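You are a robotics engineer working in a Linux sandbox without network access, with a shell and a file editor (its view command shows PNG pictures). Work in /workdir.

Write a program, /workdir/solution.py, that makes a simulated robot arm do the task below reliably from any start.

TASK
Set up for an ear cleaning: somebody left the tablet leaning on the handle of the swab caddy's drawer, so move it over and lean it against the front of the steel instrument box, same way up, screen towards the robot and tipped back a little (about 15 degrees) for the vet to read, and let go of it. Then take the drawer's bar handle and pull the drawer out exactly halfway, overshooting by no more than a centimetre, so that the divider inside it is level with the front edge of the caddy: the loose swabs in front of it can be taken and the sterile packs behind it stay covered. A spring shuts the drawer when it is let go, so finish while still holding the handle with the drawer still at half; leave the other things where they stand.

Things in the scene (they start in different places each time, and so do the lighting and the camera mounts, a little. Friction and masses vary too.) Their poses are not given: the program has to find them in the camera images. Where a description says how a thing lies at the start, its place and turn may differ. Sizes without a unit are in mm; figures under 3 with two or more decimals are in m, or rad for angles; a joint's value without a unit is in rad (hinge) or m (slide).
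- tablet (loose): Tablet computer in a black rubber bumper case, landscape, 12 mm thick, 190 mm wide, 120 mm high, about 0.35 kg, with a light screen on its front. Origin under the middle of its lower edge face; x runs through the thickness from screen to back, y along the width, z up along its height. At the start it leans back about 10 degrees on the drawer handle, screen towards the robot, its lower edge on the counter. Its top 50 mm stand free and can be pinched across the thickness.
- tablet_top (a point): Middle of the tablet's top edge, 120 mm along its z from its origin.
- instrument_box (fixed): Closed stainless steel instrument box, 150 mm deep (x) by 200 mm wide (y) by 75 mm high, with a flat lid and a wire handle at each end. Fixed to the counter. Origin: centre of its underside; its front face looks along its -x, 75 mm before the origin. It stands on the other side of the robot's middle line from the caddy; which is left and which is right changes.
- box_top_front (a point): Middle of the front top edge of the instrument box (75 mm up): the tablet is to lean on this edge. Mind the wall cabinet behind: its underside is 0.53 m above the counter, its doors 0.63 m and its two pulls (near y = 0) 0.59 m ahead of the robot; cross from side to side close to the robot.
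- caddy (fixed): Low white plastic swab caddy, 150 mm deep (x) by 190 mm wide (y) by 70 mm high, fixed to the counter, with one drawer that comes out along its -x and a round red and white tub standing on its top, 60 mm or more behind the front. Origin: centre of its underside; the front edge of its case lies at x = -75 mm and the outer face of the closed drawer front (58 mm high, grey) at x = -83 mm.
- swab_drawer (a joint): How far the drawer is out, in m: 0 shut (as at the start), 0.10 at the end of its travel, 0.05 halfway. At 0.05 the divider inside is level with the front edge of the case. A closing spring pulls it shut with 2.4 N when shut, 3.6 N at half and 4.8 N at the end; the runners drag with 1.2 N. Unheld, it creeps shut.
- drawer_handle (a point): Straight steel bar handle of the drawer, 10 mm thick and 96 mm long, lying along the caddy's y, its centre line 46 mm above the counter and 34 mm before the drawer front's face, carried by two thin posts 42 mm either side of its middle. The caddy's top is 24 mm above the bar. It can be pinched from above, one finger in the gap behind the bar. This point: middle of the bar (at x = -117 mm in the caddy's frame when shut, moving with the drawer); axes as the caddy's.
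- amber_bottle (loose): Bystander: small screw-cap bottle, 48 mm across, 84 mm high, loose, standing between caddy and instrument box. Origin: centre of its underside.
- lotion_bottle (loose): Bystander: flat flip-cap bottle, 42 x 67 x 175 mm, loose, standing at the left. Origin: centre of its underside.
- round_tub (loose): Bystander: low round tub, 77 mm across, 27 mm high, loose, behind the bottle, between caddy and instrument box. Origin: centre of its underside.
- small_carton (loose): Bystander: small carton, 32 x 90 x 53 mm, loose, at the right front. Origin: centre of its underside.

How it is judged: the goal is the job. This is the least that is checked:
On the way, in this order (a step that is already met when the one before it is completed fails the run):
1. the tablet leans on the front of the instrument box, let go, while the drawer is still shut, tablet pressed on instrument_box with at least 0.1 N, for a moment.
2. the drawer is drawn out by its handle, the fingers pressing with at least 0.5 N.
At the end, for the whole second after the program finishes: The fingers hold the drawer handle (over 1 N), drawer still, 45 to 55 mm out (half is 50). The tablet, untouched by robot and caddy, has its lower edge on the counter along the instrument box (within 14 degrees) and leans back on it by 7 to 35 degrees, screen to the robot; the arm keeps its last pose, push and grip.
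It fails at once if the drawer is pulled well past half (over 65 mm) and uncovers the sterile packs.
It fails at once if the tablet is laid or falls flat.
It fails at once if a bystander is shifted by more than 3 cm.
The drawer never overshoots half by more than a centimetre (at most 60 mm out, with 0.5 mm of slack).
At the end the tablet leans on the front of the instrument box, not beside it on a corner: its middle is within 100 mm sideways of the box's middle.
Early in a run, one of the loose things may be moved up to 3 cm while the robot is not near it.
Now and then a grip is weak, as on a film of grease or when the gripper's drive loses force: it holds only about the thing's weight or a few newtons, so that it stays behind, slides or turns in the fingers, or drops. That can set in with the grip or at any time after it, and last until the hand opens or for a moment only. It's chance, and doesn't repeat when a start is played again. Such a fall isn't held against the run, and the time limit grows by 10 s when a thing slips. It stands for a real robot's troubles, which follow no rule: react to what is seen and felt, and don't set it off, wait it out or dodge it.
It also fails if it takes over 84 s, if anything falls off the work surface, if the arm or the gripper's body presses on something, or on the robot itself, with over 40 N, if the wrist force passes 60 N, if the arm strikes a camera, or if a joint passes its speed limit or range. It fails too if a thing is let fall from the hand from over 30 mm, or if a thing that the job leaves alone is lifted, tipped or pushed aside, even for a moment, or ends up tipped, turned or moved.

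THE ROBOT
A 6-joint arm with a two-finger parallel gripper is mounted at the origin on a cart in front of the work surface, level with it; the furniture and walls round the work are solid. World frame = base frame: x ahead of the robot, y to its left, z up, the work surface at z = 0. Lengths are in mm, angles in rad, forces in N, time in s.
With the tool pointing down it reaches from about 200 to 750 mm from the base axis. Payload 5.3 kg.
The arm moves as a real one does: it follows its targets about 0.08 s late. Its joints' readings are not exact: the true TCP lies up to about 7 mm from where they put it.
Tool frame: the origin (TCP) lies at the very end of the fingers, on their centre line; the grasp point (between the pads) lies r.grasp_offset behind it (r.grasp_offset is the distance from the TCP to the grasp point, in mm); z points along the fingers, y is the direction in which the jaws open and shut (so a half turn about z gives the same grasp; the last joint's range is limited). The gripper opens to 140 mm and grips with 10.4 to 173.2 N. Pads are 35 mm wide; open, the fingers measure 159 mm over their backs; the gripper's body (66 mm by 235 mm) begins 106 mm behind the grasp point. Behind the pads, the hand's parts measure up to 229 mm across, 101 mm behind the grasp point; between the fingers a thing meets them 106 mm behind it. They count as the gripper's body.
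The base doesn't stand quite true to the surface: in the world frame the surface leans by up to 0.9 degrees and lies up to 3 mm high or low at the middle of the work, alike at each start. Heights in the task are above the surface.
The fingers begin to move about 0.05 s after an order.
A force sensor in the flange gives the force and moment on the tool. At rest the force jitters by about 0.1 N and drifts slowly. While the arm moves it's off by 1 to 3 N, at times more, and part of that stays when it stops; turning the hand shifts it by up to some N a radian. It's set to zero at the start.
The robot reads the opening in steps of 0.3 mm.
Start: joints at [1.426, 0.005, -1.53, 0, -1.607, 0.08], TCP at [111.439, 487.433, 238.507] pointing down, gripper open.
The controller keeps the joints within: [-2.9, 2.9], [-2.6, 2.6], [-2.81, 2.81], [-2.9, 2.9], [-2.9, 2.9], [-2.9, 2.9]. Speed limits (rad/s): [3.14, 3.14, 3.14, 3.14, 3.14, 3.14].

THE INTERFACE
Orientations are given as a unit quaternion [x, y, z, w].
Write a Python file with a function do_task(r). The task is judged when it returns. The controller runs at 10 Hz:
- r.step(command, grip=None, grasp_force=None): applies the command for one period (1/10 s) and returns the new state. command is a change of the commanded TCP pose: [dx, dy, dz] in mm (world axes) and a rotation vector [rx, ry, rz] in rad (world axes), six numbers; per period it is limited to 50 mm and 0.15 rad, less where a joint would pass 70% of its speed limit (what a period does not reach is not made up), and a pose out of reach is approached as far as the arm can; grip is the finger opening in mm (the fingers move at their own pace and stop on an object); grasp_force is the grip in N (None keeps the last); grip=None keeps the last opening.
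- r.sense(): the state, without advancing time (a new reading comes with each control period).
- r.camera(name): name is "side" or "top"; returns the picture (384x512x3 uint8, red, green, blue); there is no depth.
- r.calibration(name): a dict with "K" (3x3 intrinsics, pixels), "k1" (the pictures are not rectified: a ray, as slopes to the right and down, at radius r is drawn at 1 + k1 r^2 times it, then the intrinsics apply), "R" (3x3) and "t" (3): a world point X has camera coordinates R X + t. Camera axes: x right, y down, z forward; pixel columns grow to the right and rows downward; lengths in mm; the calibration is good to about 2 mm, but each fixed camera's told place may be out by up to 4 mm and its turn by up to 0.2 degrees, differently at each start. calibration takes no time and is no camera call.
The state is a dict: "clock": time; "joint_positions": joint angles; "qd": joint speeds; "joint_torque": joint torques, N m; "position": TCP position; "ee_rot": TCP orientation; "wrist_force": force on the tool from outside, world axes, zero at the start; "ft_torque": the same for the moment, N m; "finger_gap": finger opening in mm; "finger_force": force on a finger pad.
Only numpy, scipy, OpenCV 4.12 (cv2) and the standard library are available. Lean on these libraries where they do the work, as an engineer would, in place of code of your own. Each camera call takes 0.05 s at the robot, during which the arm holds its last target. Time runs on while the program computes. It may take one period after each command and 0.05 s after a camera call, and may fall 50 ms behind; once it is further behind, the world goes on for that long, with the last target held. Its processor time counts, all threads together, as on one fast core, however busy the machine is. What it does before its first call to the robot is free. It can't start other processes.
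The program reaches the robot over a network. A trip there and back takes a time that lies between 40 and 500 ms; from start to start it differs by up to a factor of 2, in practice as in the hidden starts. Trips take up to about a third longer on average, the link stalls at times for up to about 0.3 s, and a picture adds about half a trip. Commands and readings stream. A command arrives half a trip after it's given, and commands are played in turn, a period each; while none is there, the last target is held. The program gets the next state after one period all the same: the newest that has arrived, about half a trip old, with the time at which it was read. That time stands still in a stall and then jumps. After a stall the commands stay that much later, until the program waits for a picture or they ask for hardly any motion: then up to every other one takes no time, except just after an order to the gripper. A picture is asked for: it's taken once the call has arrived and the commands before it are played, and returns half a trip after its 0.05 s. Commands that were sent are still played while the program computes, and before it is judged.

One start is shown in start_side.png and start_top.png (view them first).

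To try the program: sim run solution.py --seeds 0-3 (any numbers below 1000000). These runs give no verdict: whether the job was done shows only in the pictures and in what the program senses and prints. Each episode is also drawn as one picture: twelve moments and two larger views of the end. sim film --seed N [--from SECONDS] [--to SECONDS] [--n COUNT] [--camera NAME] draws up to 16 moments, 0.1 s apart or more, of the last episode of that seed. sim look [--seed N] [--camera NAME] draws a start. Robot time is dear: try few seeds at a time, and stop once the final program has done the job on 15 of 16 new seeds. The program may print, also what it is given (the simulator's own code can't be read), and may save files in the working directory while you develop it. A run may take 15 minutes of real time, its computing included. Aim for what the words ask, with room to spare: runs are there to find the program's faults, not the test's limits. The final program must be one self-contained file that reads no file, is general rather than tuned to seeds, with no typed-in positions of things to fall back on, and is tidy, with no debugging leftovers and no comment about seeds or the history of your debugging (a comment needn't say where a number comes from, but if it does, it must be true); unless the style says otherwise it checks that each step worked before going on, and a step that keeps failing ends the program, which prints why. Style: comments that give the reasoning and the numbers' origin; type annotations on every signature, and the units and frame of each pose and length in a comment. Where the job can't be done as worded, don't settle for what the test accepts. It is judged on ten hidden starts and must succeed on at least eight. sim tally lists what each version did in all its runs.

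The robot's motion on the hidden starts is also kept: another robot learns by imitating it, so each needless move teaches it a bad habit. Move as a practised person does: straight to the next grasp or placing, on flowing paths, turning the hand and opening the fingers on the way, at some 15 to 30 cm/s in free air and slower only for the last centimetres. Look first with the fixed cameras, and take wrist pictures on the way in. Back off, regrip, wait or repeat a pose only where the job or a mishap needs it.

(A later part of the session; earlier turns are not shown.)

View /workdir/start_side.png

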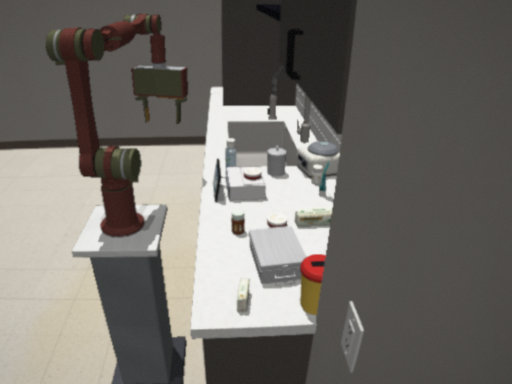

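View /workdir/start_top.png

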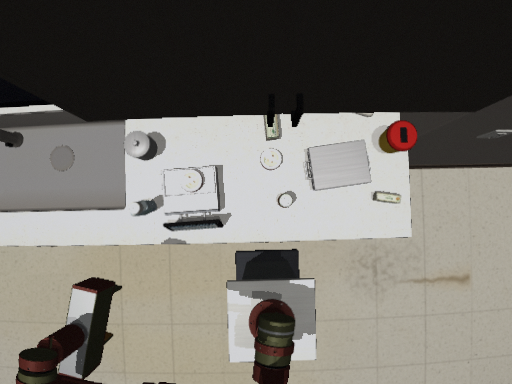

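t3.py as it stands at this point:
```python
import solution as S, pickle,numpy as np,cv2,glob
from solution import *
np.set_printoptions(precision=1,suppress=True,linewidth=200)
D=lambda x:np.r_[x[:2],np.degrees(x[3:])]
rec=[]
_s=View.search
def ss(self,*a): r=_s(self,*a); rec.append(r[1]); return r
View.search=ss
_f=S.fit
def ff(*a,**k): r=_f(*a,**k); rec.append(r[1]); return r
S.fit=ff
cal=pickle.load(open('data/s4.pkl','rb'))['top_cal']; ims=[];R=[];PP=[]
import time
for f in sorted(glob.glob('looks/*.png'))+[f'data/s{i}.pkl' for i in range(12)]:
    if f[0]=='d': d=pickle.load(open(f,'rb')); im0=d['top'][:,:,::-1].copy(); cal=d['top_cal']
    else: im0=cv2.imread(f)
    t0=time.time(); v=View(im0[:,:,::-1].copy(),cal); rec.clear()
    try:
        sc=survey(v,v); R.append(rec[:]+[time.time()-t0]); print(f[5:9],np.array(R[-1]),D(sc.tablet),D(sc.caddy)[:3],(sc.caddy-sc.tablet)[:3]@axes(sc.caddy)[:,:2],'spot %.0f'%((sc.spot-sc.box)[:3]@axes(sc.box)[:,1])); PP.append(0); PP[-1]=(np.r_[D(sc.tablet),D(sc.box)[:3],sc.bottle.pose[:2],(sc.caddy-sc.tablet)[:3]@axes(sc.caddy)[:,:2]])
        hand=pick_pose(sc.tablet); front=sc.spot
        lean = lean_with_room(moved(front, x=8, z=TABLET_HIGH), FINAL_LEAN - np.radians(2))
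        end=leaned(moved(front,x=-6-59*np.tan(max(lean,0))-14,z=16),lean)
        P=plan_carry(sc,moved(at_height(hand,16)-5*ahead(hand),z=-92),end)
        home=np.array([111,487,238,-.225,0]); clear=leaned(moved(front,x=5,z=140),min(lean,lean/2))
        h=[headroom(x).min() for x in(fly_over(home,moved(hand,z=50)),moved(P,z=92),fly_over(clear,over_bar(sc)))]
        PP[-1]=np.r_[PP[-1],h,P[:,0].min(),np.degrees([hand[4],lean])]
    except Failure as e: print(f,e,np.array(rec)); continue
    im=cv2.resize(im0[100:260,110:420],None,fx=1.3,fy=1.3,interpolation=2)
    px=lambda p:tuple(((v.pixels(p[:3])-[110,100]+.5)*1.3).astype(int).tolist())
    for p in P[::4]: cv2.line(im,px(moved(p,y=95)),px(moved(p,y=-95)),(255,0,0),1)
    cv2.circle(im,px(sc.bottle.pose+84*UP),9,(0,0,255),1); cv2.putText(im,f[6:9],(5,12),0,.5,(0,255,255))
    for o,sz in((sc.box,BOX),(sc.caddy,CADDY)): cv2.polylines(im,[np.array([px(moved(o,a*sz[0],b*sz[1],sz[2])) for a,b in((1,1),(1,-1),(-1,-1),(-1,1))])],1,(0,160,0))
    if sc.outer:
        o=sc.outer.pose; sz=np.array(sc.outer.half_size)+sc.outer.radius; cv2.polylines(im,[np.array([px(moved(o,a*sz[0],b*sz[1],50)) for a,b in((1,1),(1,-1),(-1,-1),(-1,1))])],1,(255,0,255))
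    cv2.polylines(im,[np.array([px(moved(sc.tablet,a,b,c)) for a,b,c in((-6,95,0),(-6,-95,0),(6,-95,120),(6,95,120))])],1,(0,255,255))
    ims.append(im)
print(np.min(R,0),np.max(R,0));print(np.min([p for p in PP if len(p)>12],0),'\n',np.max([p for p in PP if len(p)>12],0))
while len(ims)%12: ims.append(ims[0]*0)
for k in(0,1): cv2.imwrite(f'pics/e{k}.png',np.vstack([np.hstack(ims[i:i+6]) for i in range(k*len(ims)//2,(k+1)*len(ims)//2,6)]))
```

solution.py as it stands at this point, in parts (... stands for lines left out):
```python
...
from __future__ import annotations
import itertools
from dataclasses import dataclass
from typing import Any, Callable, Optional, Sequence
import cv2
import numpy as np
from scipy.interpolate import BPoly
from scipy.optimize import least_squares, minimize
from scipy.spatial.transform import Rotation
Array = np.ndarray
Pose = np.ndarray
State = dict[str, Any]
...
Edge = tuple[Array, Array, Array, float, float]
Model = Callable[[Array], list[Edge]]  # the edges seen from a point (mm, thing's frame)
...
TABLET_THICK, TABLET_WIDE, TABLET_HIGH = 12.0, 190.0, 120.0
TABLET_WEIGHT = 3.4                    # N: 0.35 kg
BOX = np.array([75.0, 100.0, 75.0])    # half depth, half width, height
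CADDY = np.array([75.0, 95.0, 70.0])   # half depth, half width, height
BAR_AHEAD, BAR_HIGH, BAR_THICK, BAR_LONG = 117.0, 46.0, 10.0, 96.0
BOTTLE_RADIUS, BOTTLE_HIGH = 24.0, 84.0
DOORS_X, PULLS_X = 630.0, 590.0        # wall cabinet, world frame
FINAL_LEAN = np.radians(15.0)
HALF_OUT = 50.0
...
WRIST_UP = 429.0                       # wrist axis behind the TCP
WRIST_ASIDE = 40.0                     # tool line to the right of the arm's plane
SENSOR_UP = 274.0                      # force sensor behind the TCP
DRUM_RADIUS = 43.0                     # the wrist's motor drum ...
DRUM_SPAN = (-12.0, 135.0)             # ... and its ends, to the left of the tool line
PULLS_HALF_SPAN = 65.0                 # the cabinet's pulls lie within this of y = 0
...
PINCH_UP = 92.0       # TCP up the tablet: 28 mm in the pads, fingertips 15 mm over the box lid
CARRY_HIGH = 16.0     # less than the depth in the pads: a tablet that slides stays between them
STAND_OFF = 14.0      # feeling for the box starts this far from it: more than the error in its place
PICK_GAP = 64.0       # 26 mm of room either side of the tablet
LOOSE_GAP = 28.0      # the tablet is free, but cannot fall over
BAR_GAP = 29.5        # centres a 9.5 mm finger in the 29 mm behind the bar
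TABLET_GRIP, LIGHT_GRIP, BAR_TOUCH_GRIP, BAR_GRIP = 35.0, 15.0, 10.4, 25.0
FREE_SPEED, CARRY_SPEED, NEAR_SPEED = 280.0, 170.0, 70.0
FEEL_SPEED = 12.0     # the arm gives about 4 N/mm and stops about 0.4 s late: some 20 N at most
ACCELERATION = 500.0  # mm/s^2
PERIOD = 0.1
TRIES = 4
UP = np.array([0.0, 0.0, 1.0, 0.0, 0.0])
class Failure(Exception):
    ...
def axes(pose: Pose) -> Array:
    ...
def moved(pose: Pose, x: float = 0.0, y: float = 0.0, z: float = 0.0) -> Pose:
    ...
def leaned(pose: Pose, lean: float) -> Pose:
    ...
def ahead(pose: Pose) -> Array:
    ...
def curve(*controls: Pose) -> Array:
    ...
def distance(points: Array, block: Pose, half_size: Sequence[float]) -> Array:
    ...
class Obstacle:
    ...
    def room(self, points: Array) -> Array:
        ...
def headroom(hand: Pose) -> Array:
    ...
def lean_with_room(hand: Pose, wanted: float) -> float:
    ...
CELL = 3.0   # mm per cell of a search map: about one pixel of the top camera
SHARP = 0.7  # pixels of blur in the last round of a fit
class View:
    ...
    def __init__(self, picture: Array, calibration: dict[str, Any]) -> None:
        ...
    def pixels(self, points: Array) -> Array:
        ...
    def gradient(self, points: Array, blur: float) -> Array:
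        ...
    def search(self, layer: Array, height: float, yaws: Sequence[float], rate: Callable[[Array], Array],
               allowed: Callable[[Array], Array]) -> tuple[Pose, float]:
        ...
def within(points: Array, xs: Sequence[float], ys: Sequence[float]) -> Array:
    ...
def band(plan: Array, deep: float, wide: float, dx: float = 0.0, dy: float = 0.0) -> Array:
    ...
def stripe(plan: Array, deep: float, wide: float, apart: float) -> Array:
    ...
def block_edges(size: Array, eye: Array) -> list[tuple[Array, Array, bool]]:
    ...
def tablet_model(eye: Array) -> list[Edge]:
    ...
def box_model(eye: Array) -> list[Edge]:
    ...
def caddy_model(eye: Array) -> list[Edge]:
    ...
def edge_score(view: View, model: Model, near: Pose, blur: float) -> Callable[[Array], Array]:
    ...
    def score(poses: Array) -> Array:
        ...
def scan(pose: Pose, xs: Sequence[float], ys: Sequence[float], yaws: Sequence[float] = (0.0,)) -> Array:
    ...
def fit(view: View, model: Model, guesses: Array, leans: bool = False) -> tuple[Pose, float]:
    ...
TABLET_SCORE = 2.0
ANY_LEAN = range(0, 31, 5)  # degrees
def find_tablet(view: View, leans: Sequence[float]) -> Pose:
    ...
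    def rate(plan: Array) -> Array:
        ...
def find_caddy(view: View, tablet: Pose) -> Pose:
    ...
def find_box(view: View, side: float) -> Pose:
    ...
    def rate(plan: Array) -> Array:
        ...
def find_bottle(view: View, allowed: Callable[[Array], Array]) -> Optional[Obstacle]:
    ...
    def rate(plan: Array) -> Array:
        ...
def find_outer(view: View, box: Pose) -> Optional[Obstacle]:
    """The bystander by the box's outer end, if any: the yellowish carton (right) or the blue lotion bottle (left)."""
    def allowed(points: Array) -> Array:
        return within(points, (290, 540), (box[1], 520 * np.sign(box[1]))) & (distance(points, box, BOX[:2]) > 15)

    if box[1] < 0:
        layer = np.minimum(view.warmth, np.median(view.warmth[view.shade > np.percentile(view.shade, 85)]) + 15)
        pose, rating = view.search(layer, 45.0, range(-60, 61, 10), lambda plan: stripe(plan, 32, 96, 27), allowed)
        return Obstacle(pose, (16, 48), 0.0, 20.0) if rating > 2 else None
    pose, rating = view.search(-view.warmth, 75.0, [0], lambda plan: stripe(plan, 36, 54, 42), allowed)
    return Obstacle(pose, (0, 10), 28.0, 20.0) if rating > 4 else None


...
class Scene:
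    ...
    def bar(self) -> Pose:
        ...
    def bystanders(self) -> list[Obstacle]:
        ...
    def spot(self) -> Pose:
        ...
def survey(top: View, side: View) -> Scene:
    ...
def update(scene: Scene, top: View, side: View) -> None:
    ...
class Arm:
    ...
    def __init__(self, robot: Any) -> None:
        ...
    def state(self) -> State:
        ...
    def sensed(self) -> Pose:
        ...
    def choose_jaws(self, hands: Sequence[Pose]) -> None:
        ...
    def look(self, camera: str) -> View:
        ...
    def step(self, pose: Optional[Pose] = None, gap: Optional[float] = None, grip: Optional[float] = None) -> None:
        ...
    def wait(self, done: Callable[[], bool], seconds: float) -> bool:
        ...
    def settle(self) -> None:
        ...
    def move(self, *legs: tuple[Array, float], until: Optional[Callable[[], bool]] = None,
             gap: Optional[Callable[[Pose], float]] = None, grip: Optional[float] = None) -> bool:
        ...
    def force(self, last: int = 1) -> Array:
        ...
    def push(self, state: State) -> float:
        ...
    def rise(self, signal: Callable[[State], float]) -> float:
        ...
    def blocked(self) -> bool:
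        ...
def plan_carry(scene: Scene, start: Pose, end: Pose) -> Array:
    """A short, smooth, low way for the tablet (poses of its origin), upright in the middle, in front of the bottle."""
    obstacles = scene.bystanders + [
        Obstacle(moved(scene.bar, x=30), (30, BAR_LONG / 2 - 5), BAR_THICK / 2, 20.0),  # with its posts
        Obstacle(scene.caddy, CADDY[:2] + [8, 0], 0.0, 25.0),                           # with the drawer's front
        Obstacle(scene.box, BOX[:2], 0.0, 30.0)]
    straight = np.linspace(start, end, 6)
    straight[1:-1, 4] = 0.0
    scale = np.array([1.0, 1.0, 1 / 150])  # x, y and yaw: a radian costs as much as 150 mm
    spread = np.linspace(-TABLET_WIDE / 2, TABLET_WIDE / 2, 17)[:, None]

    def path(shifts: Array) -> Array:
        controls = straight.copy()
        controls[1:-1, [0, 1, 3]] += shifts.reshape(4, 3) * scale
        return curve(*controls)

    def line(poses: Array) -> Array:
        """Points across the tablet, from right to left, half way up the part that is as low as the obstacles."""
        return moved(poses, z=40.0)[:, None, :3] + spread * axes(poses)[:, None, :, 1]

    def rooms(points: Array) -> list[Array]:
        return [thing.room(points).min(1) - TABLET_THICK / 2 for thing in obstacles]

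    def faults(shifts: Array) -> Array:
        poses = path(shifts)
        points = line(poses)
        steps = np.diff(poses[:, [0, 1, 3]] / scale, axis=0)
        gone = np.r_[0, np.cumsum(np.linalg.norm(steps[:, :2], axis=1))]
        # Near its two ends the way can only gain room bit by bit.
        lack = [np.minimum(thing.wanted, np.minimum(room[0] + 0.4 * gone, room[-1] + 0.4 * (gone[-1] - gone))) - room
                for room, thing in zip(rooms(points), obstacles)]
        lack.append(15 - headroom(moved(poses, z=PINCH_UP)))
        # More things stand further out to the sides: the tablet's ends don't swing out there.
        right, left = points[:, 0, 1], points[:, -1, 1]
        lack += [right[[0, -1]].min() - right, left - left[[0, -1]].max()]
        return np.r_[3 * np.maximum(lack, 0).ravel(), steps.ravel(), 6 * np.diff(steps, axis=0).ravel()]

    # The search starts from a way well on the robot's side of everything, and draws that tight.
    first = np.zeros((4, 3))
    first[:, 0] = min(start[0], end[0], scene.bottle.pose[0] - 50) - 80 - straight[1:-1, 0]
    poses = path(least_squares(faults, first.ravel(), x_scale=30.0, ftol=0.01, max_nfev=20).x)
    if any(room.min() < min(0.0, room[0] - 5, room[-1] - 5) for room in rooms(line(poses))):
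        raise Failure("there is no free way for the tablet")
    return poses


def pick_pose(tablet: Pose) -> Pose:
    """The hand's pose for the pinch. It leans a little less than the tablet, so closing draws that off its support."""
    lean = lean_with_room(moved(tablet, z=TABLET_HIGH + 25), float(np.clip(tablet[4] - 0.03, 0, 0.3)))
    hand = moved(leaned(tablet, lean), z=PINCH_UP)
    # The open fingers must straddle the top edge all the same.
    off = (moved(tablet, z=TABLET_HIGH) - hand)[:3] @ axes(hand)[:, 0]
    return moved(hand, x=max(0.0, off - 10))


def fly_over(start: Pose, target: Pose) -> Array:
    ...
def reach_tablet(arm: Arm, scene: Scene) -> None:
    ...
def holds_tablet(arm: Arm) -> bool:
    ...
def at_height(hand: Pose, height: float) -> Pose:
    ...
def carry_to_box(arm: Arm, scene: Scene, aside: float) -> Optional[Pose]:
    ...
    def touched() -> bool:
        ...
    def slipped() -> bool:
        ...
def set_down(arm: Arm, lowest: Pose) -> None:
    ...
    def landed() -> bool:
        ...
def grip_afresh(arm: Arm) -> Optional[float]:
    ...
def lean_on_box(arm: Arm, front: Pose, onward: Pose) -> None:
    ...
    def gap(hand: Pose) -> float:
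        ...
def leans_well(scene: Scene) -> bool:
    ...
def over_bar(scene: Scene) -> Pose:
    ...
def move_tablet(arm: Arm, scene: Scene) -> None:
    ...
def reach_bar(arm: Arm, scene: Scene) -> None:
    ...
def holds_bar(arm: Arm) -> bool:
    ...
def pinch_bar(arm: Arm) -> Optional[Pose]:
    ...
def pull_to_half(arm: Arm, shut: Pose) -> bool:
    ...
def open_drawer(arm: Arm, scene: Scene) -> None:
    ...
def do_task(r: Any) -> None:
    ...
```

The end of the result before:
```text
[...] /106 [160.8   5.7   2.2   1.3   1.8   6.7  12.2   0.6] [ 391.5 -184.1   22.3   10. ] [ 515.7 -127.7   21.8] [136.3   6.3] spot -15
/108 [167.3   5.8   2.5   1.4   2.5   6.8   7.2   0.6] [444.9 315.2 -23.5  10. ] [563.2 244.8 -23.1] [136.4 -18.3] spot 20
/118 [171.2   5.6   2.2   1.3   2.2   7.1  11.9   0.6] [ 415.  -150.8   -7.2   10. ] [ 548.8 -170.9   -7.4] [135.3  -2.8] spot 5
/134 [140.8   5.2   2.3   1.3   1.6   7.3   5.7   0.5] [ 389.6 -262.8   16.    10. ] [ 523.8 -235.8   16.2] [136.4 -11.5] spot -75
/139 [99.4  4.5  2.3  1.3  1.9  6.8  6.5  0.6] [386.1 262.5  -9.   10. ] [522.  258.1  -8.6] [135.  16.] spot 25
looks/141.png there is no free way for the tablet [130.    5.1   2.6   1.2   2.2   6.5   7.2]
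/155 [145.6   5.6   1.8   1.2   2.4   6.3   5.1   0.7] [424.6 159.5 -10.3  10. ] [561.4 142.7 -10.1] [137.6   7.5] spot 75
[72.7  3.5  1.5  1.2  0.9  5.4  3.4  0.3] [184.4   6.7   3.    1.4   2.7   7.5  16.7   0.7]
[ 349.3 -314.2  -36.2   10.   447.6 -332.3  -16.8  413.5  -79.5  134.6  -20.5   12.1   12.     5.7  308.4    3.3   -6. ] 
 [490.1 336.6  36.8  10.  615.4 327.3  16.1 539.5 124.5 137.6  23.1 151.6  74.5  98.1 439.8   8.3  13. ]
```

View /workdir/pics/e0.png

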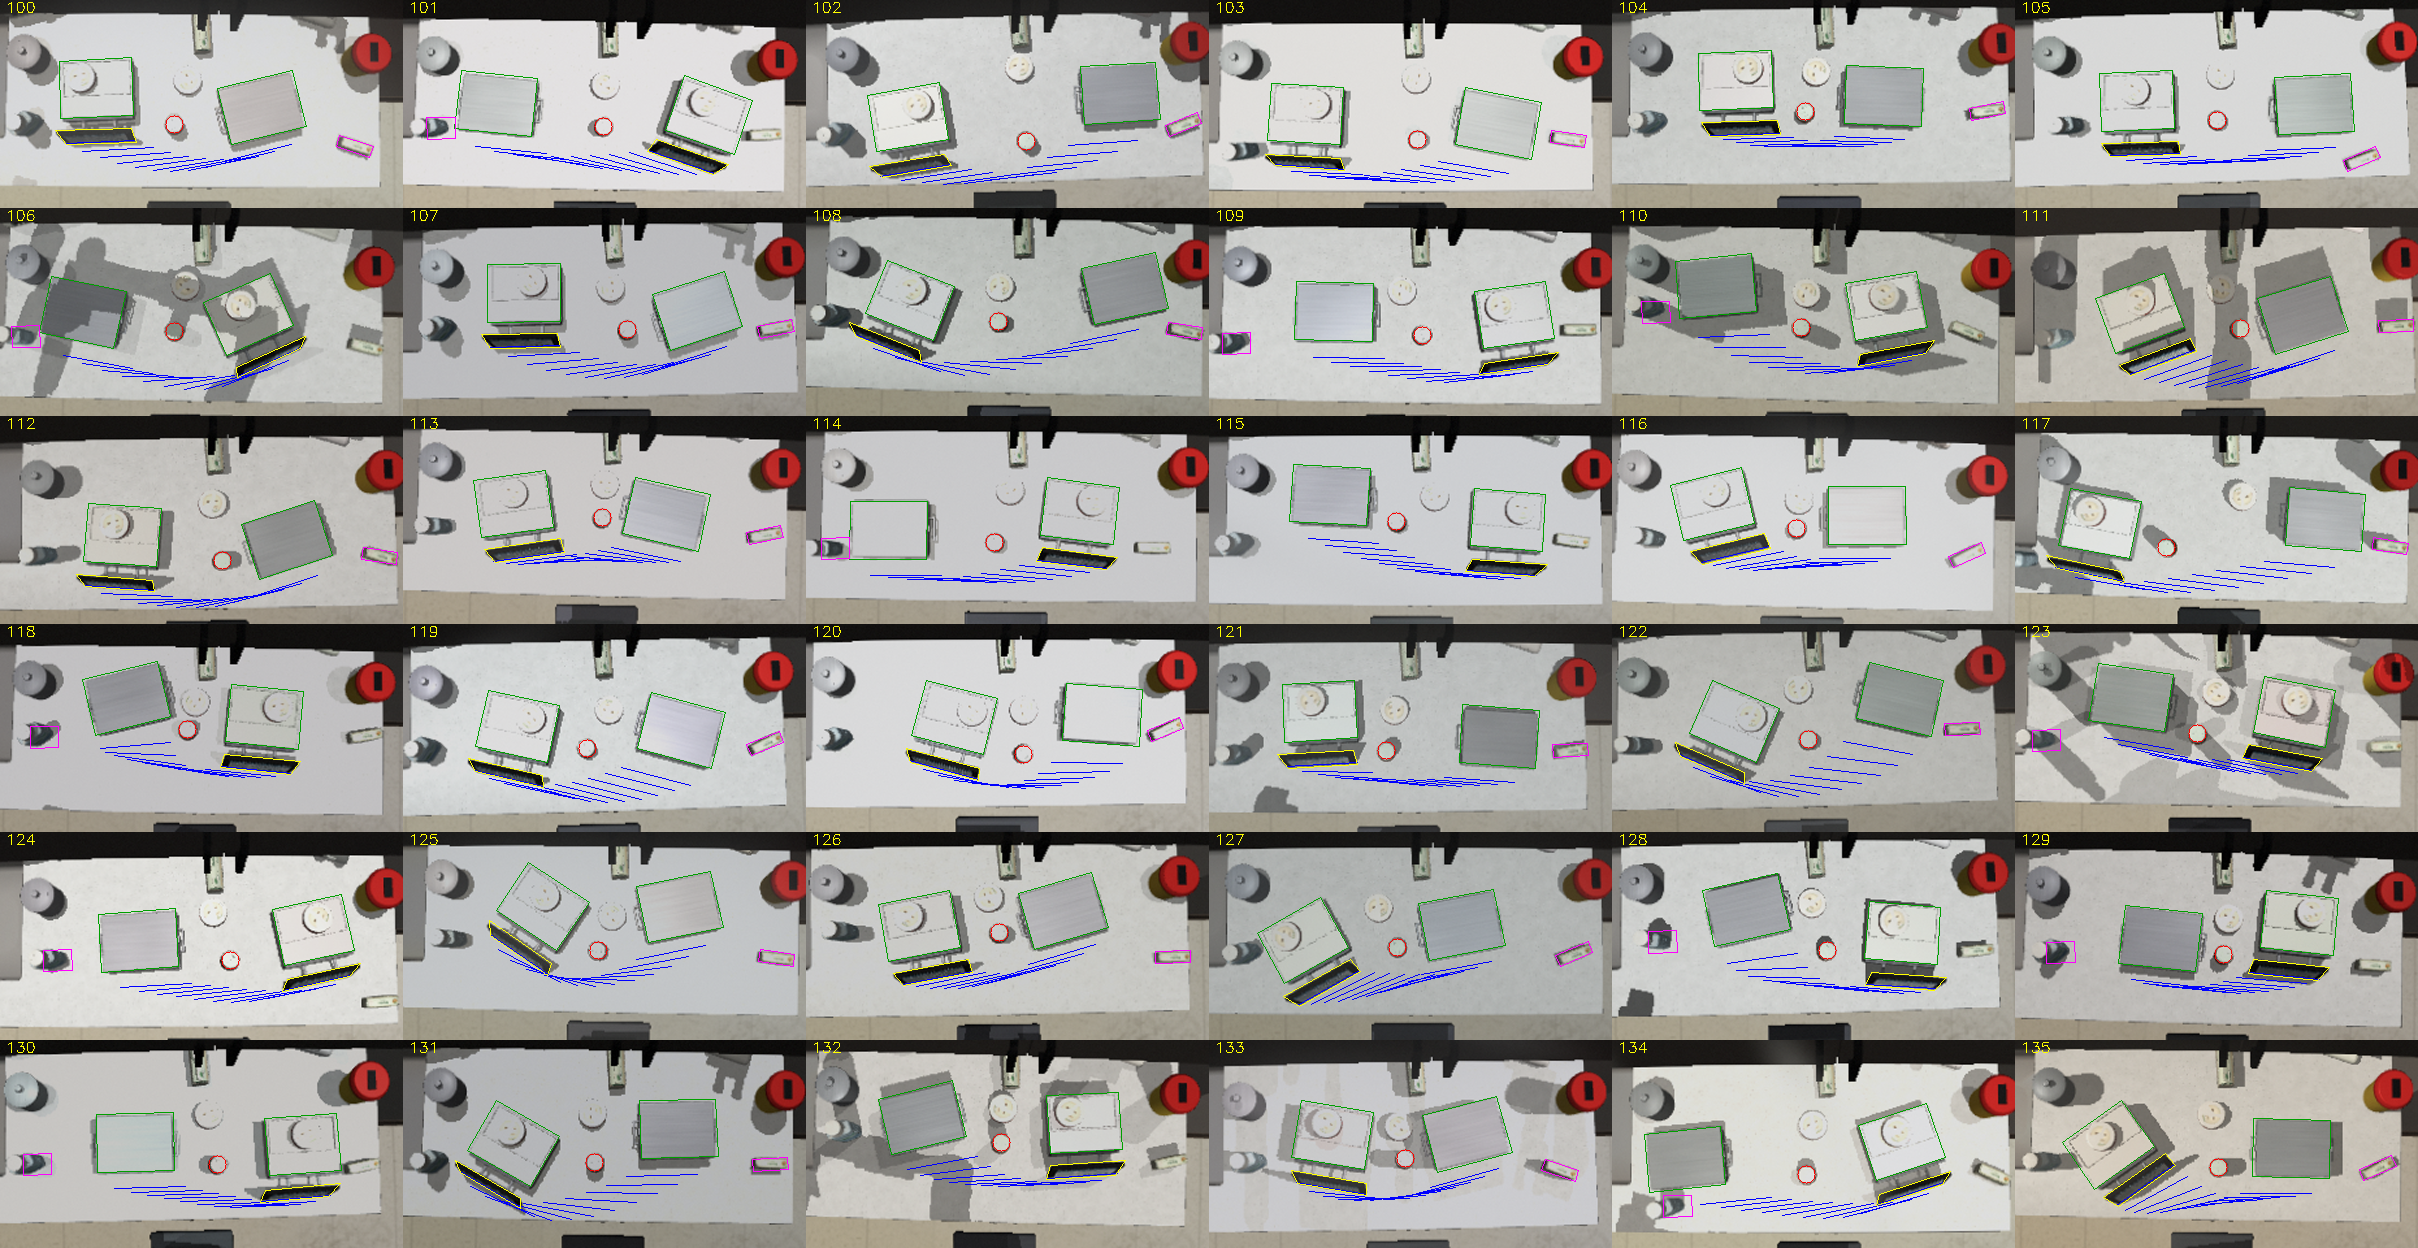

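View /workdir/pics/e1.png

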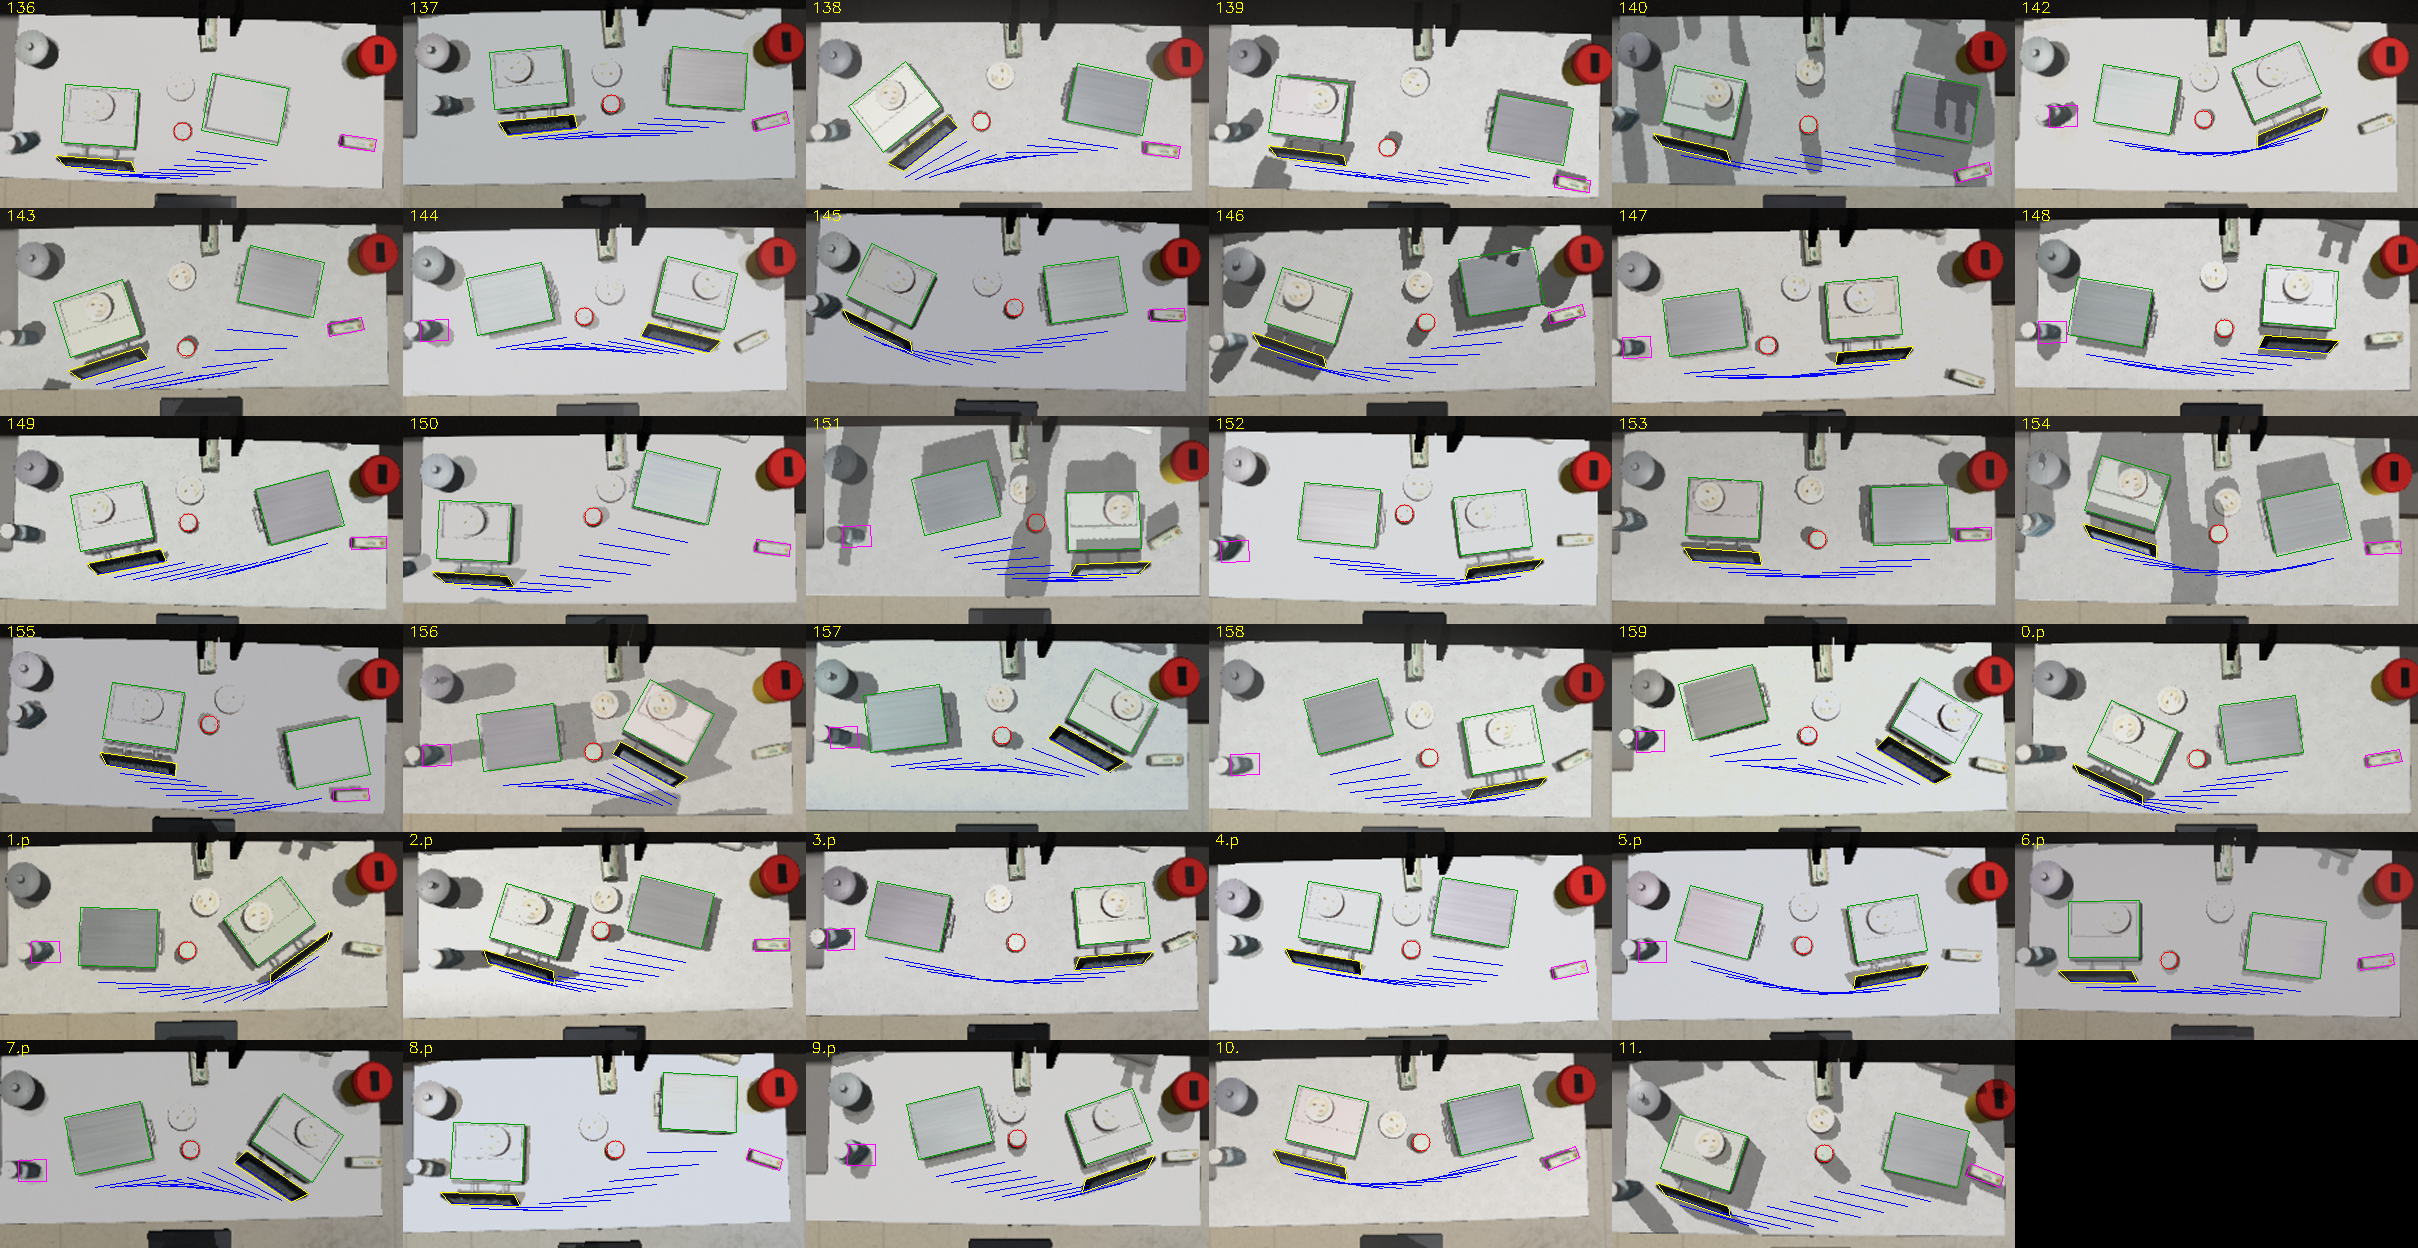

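```bash
cd /workdir; python3 - <<'E'
s=open('solution.py').read()
def rep(a,b):
    global s
    assert s.count(a)==1,a
    s=s.replace(a,b)
a=s.index('    # The search starts from a way'); b=s.index('def pick_pose')
s=s[:a]+'''    # The search draws tight a way that starts well on the robot's side of everything. If a
    # bystander stands on that way, the next start comes in along the box's front instead.
    for bulge in ([1, 1, 1, 1], [1, 1, 1, 0], [1, 1, 0, 0]):
        first = np.zeros((4, 3))
        first[:, 0] = bulge * (min(start[0], end[0], scene.bottle.pose[0] - 50) - 80 - straight[1:-1, 0])
        poses = path(least_squares(faults, first.ravel(), x_scale=30.0, ftol=0.01, max_nfev=20).x)
        if all(room.min() > min(10.0, room[0] - 3, room[-1] - 3) for room in rooms(line(poses))):
            return poses
    raise Failure("there is no free way for the tablet")


'''+s[b:]
rep('20.0) if rating > 4 else','20.0) if rating > 2.5 else')
open('solution.py','w').write(s)
t=open('t3.py').read()
t=t.replace("        PP[-1]=np.r_[PP[-1],h","        if min(h)<14: print('HEAD',f,np.array(h),headroom(fly_over(clear,over_bar(sc)))[::3],headroom(fly_over(home,moved(hand,z=50)))[-9:])\n        PP[-1]=np.r_[PP[-1],h")
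open('t3.py','w').write(t)
E
python3 t3.py | grep -v -e 'spot '
```

```text
HEAD looks/122.png [81.6 19.5 12.9] [ 22.7  27.1  66.2 101.  132.  142.6 147.6 148.8 146.7 141.9 152.3 166.3 156.8 147.3] [113.6 106.4 100.1  94.6  90.1  86.4  83.8  82.2  81.6]
HEAD looks/125.png [29.1 22.4 11.9] [ 21.3  25.8  62.6  92.9 117.4 124.7 122.4 115.7 105.5  92.9 118.7 104.1  90.1  77.8] [63.8 56.  49.1 43.2 38.2 34.3 31.4 29.7 29.1]
HEAD looks/129.png [12.1 17.6 56. ] [80.7 56.  66.5 75.8 84.1 91.6 92.7 87.5 82.4 77.8 74.  71.2 69.3 68.7] [55.  44.8 35.8 28.  21.4 16.1 12.1 14.4 15.3]
HEAD looks/131.png [98.  18.4 12.1] [ 18.2  32.   60.7  88.6 107.7 115.5 121.1 125.  127.  160.3 166.6 164.4 161.2 157.3] [128.4 121.6 115.6 110.4 106.  102.6 100.1  98.5  98. ]
HEAD looks/132.png [12.2 12.  28. ] [39.7 48.8 58.3 28.  37.8 47.6 57.3 55.3 52.9 51.  49.6 48.6 48.1 48. ] [59.7 45.9 33.3 22.1 12.2 12.9 17.4 20.1 21. ]
HEAD looks/137.png [39.5 36.5 12.7] [ 22.8  37.6  12.7  28.3  44.3  60.5  67.1  68.4  69.2  69.6  77.7 102.4 107.8 106.3] [74.7 66.8 59.9 53.9 48.8 44.8 41.9 40.1 39.5]
HEAD looks/143.png [122.4  12.    5.7] [ 18.   34.3  81.2 122.7 159.  173.6 182.6 186.9 187.  183.5 177.  168.2 177.9 182.6] [151.3 144.9 139.1 134.2 130.  126.7 124.4 122.9 122.4]
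HEAD looks/144.png [12.3 19.7 45.4] [56.1 66.3 76.1 45.4 54.2 62.7 70.7 68.7 63.5 58.9 55.3 52.7 51.1 50.6] [30.8 21.  12.3 13.2 21.8 28.6 30.1 27.8 26.9]
HEAD looks/145.png [40.2 22.7 12.1] [ 28.3  23.3  54.7  83.2  97.9 100.7 100.2 104.9 131.4 124.1 115.7 106.8  98.1  90.3] [75.2 67.4 60.5 54.5 49.5 45.5 42.6 40.8 40.2]
HEAD looks/146.png [86.4 38.6 12.6] [ 19.5  30.3  29.5  55.5  81.9  92.5  99.4 105.2 109.9 153.3 155.4 156.1 155.3 153. ] [118.4 111.3 104.9  99.5  94.9  91.2  88.6  86.9  86.4]
HEAD data/s10.pkl [65.1 36.7 12.5] [ 34.7  25.5  22.6  39.2  57.3  69.5  73.6  77.6  81.5  97.9 128.2 130.7 132.2 132.7] [98.6 91.2 84.5 78.8 74.  70.2 67.4 65.7 65.1]
[72.7  3.5  1.5  1.2  0.9  5.4  3.4  0.5] [184.4   6.7   3.    1.4   2.7   7.5  16.7   0.8]
[ 328.1 -314.2  -36.2   10.   447.6 -332.3  -16.8  413.5  -79.5  134.6  -20.5   12.1   12.     5.7  308.4    3.3   -6. ] 
 [490.1 336.6  36.8  10.  615.4 327.3  16.1 539.5 124.5 137.6  23.1 151.6  74.5  98.1 439.8   8.3  13. ]
```

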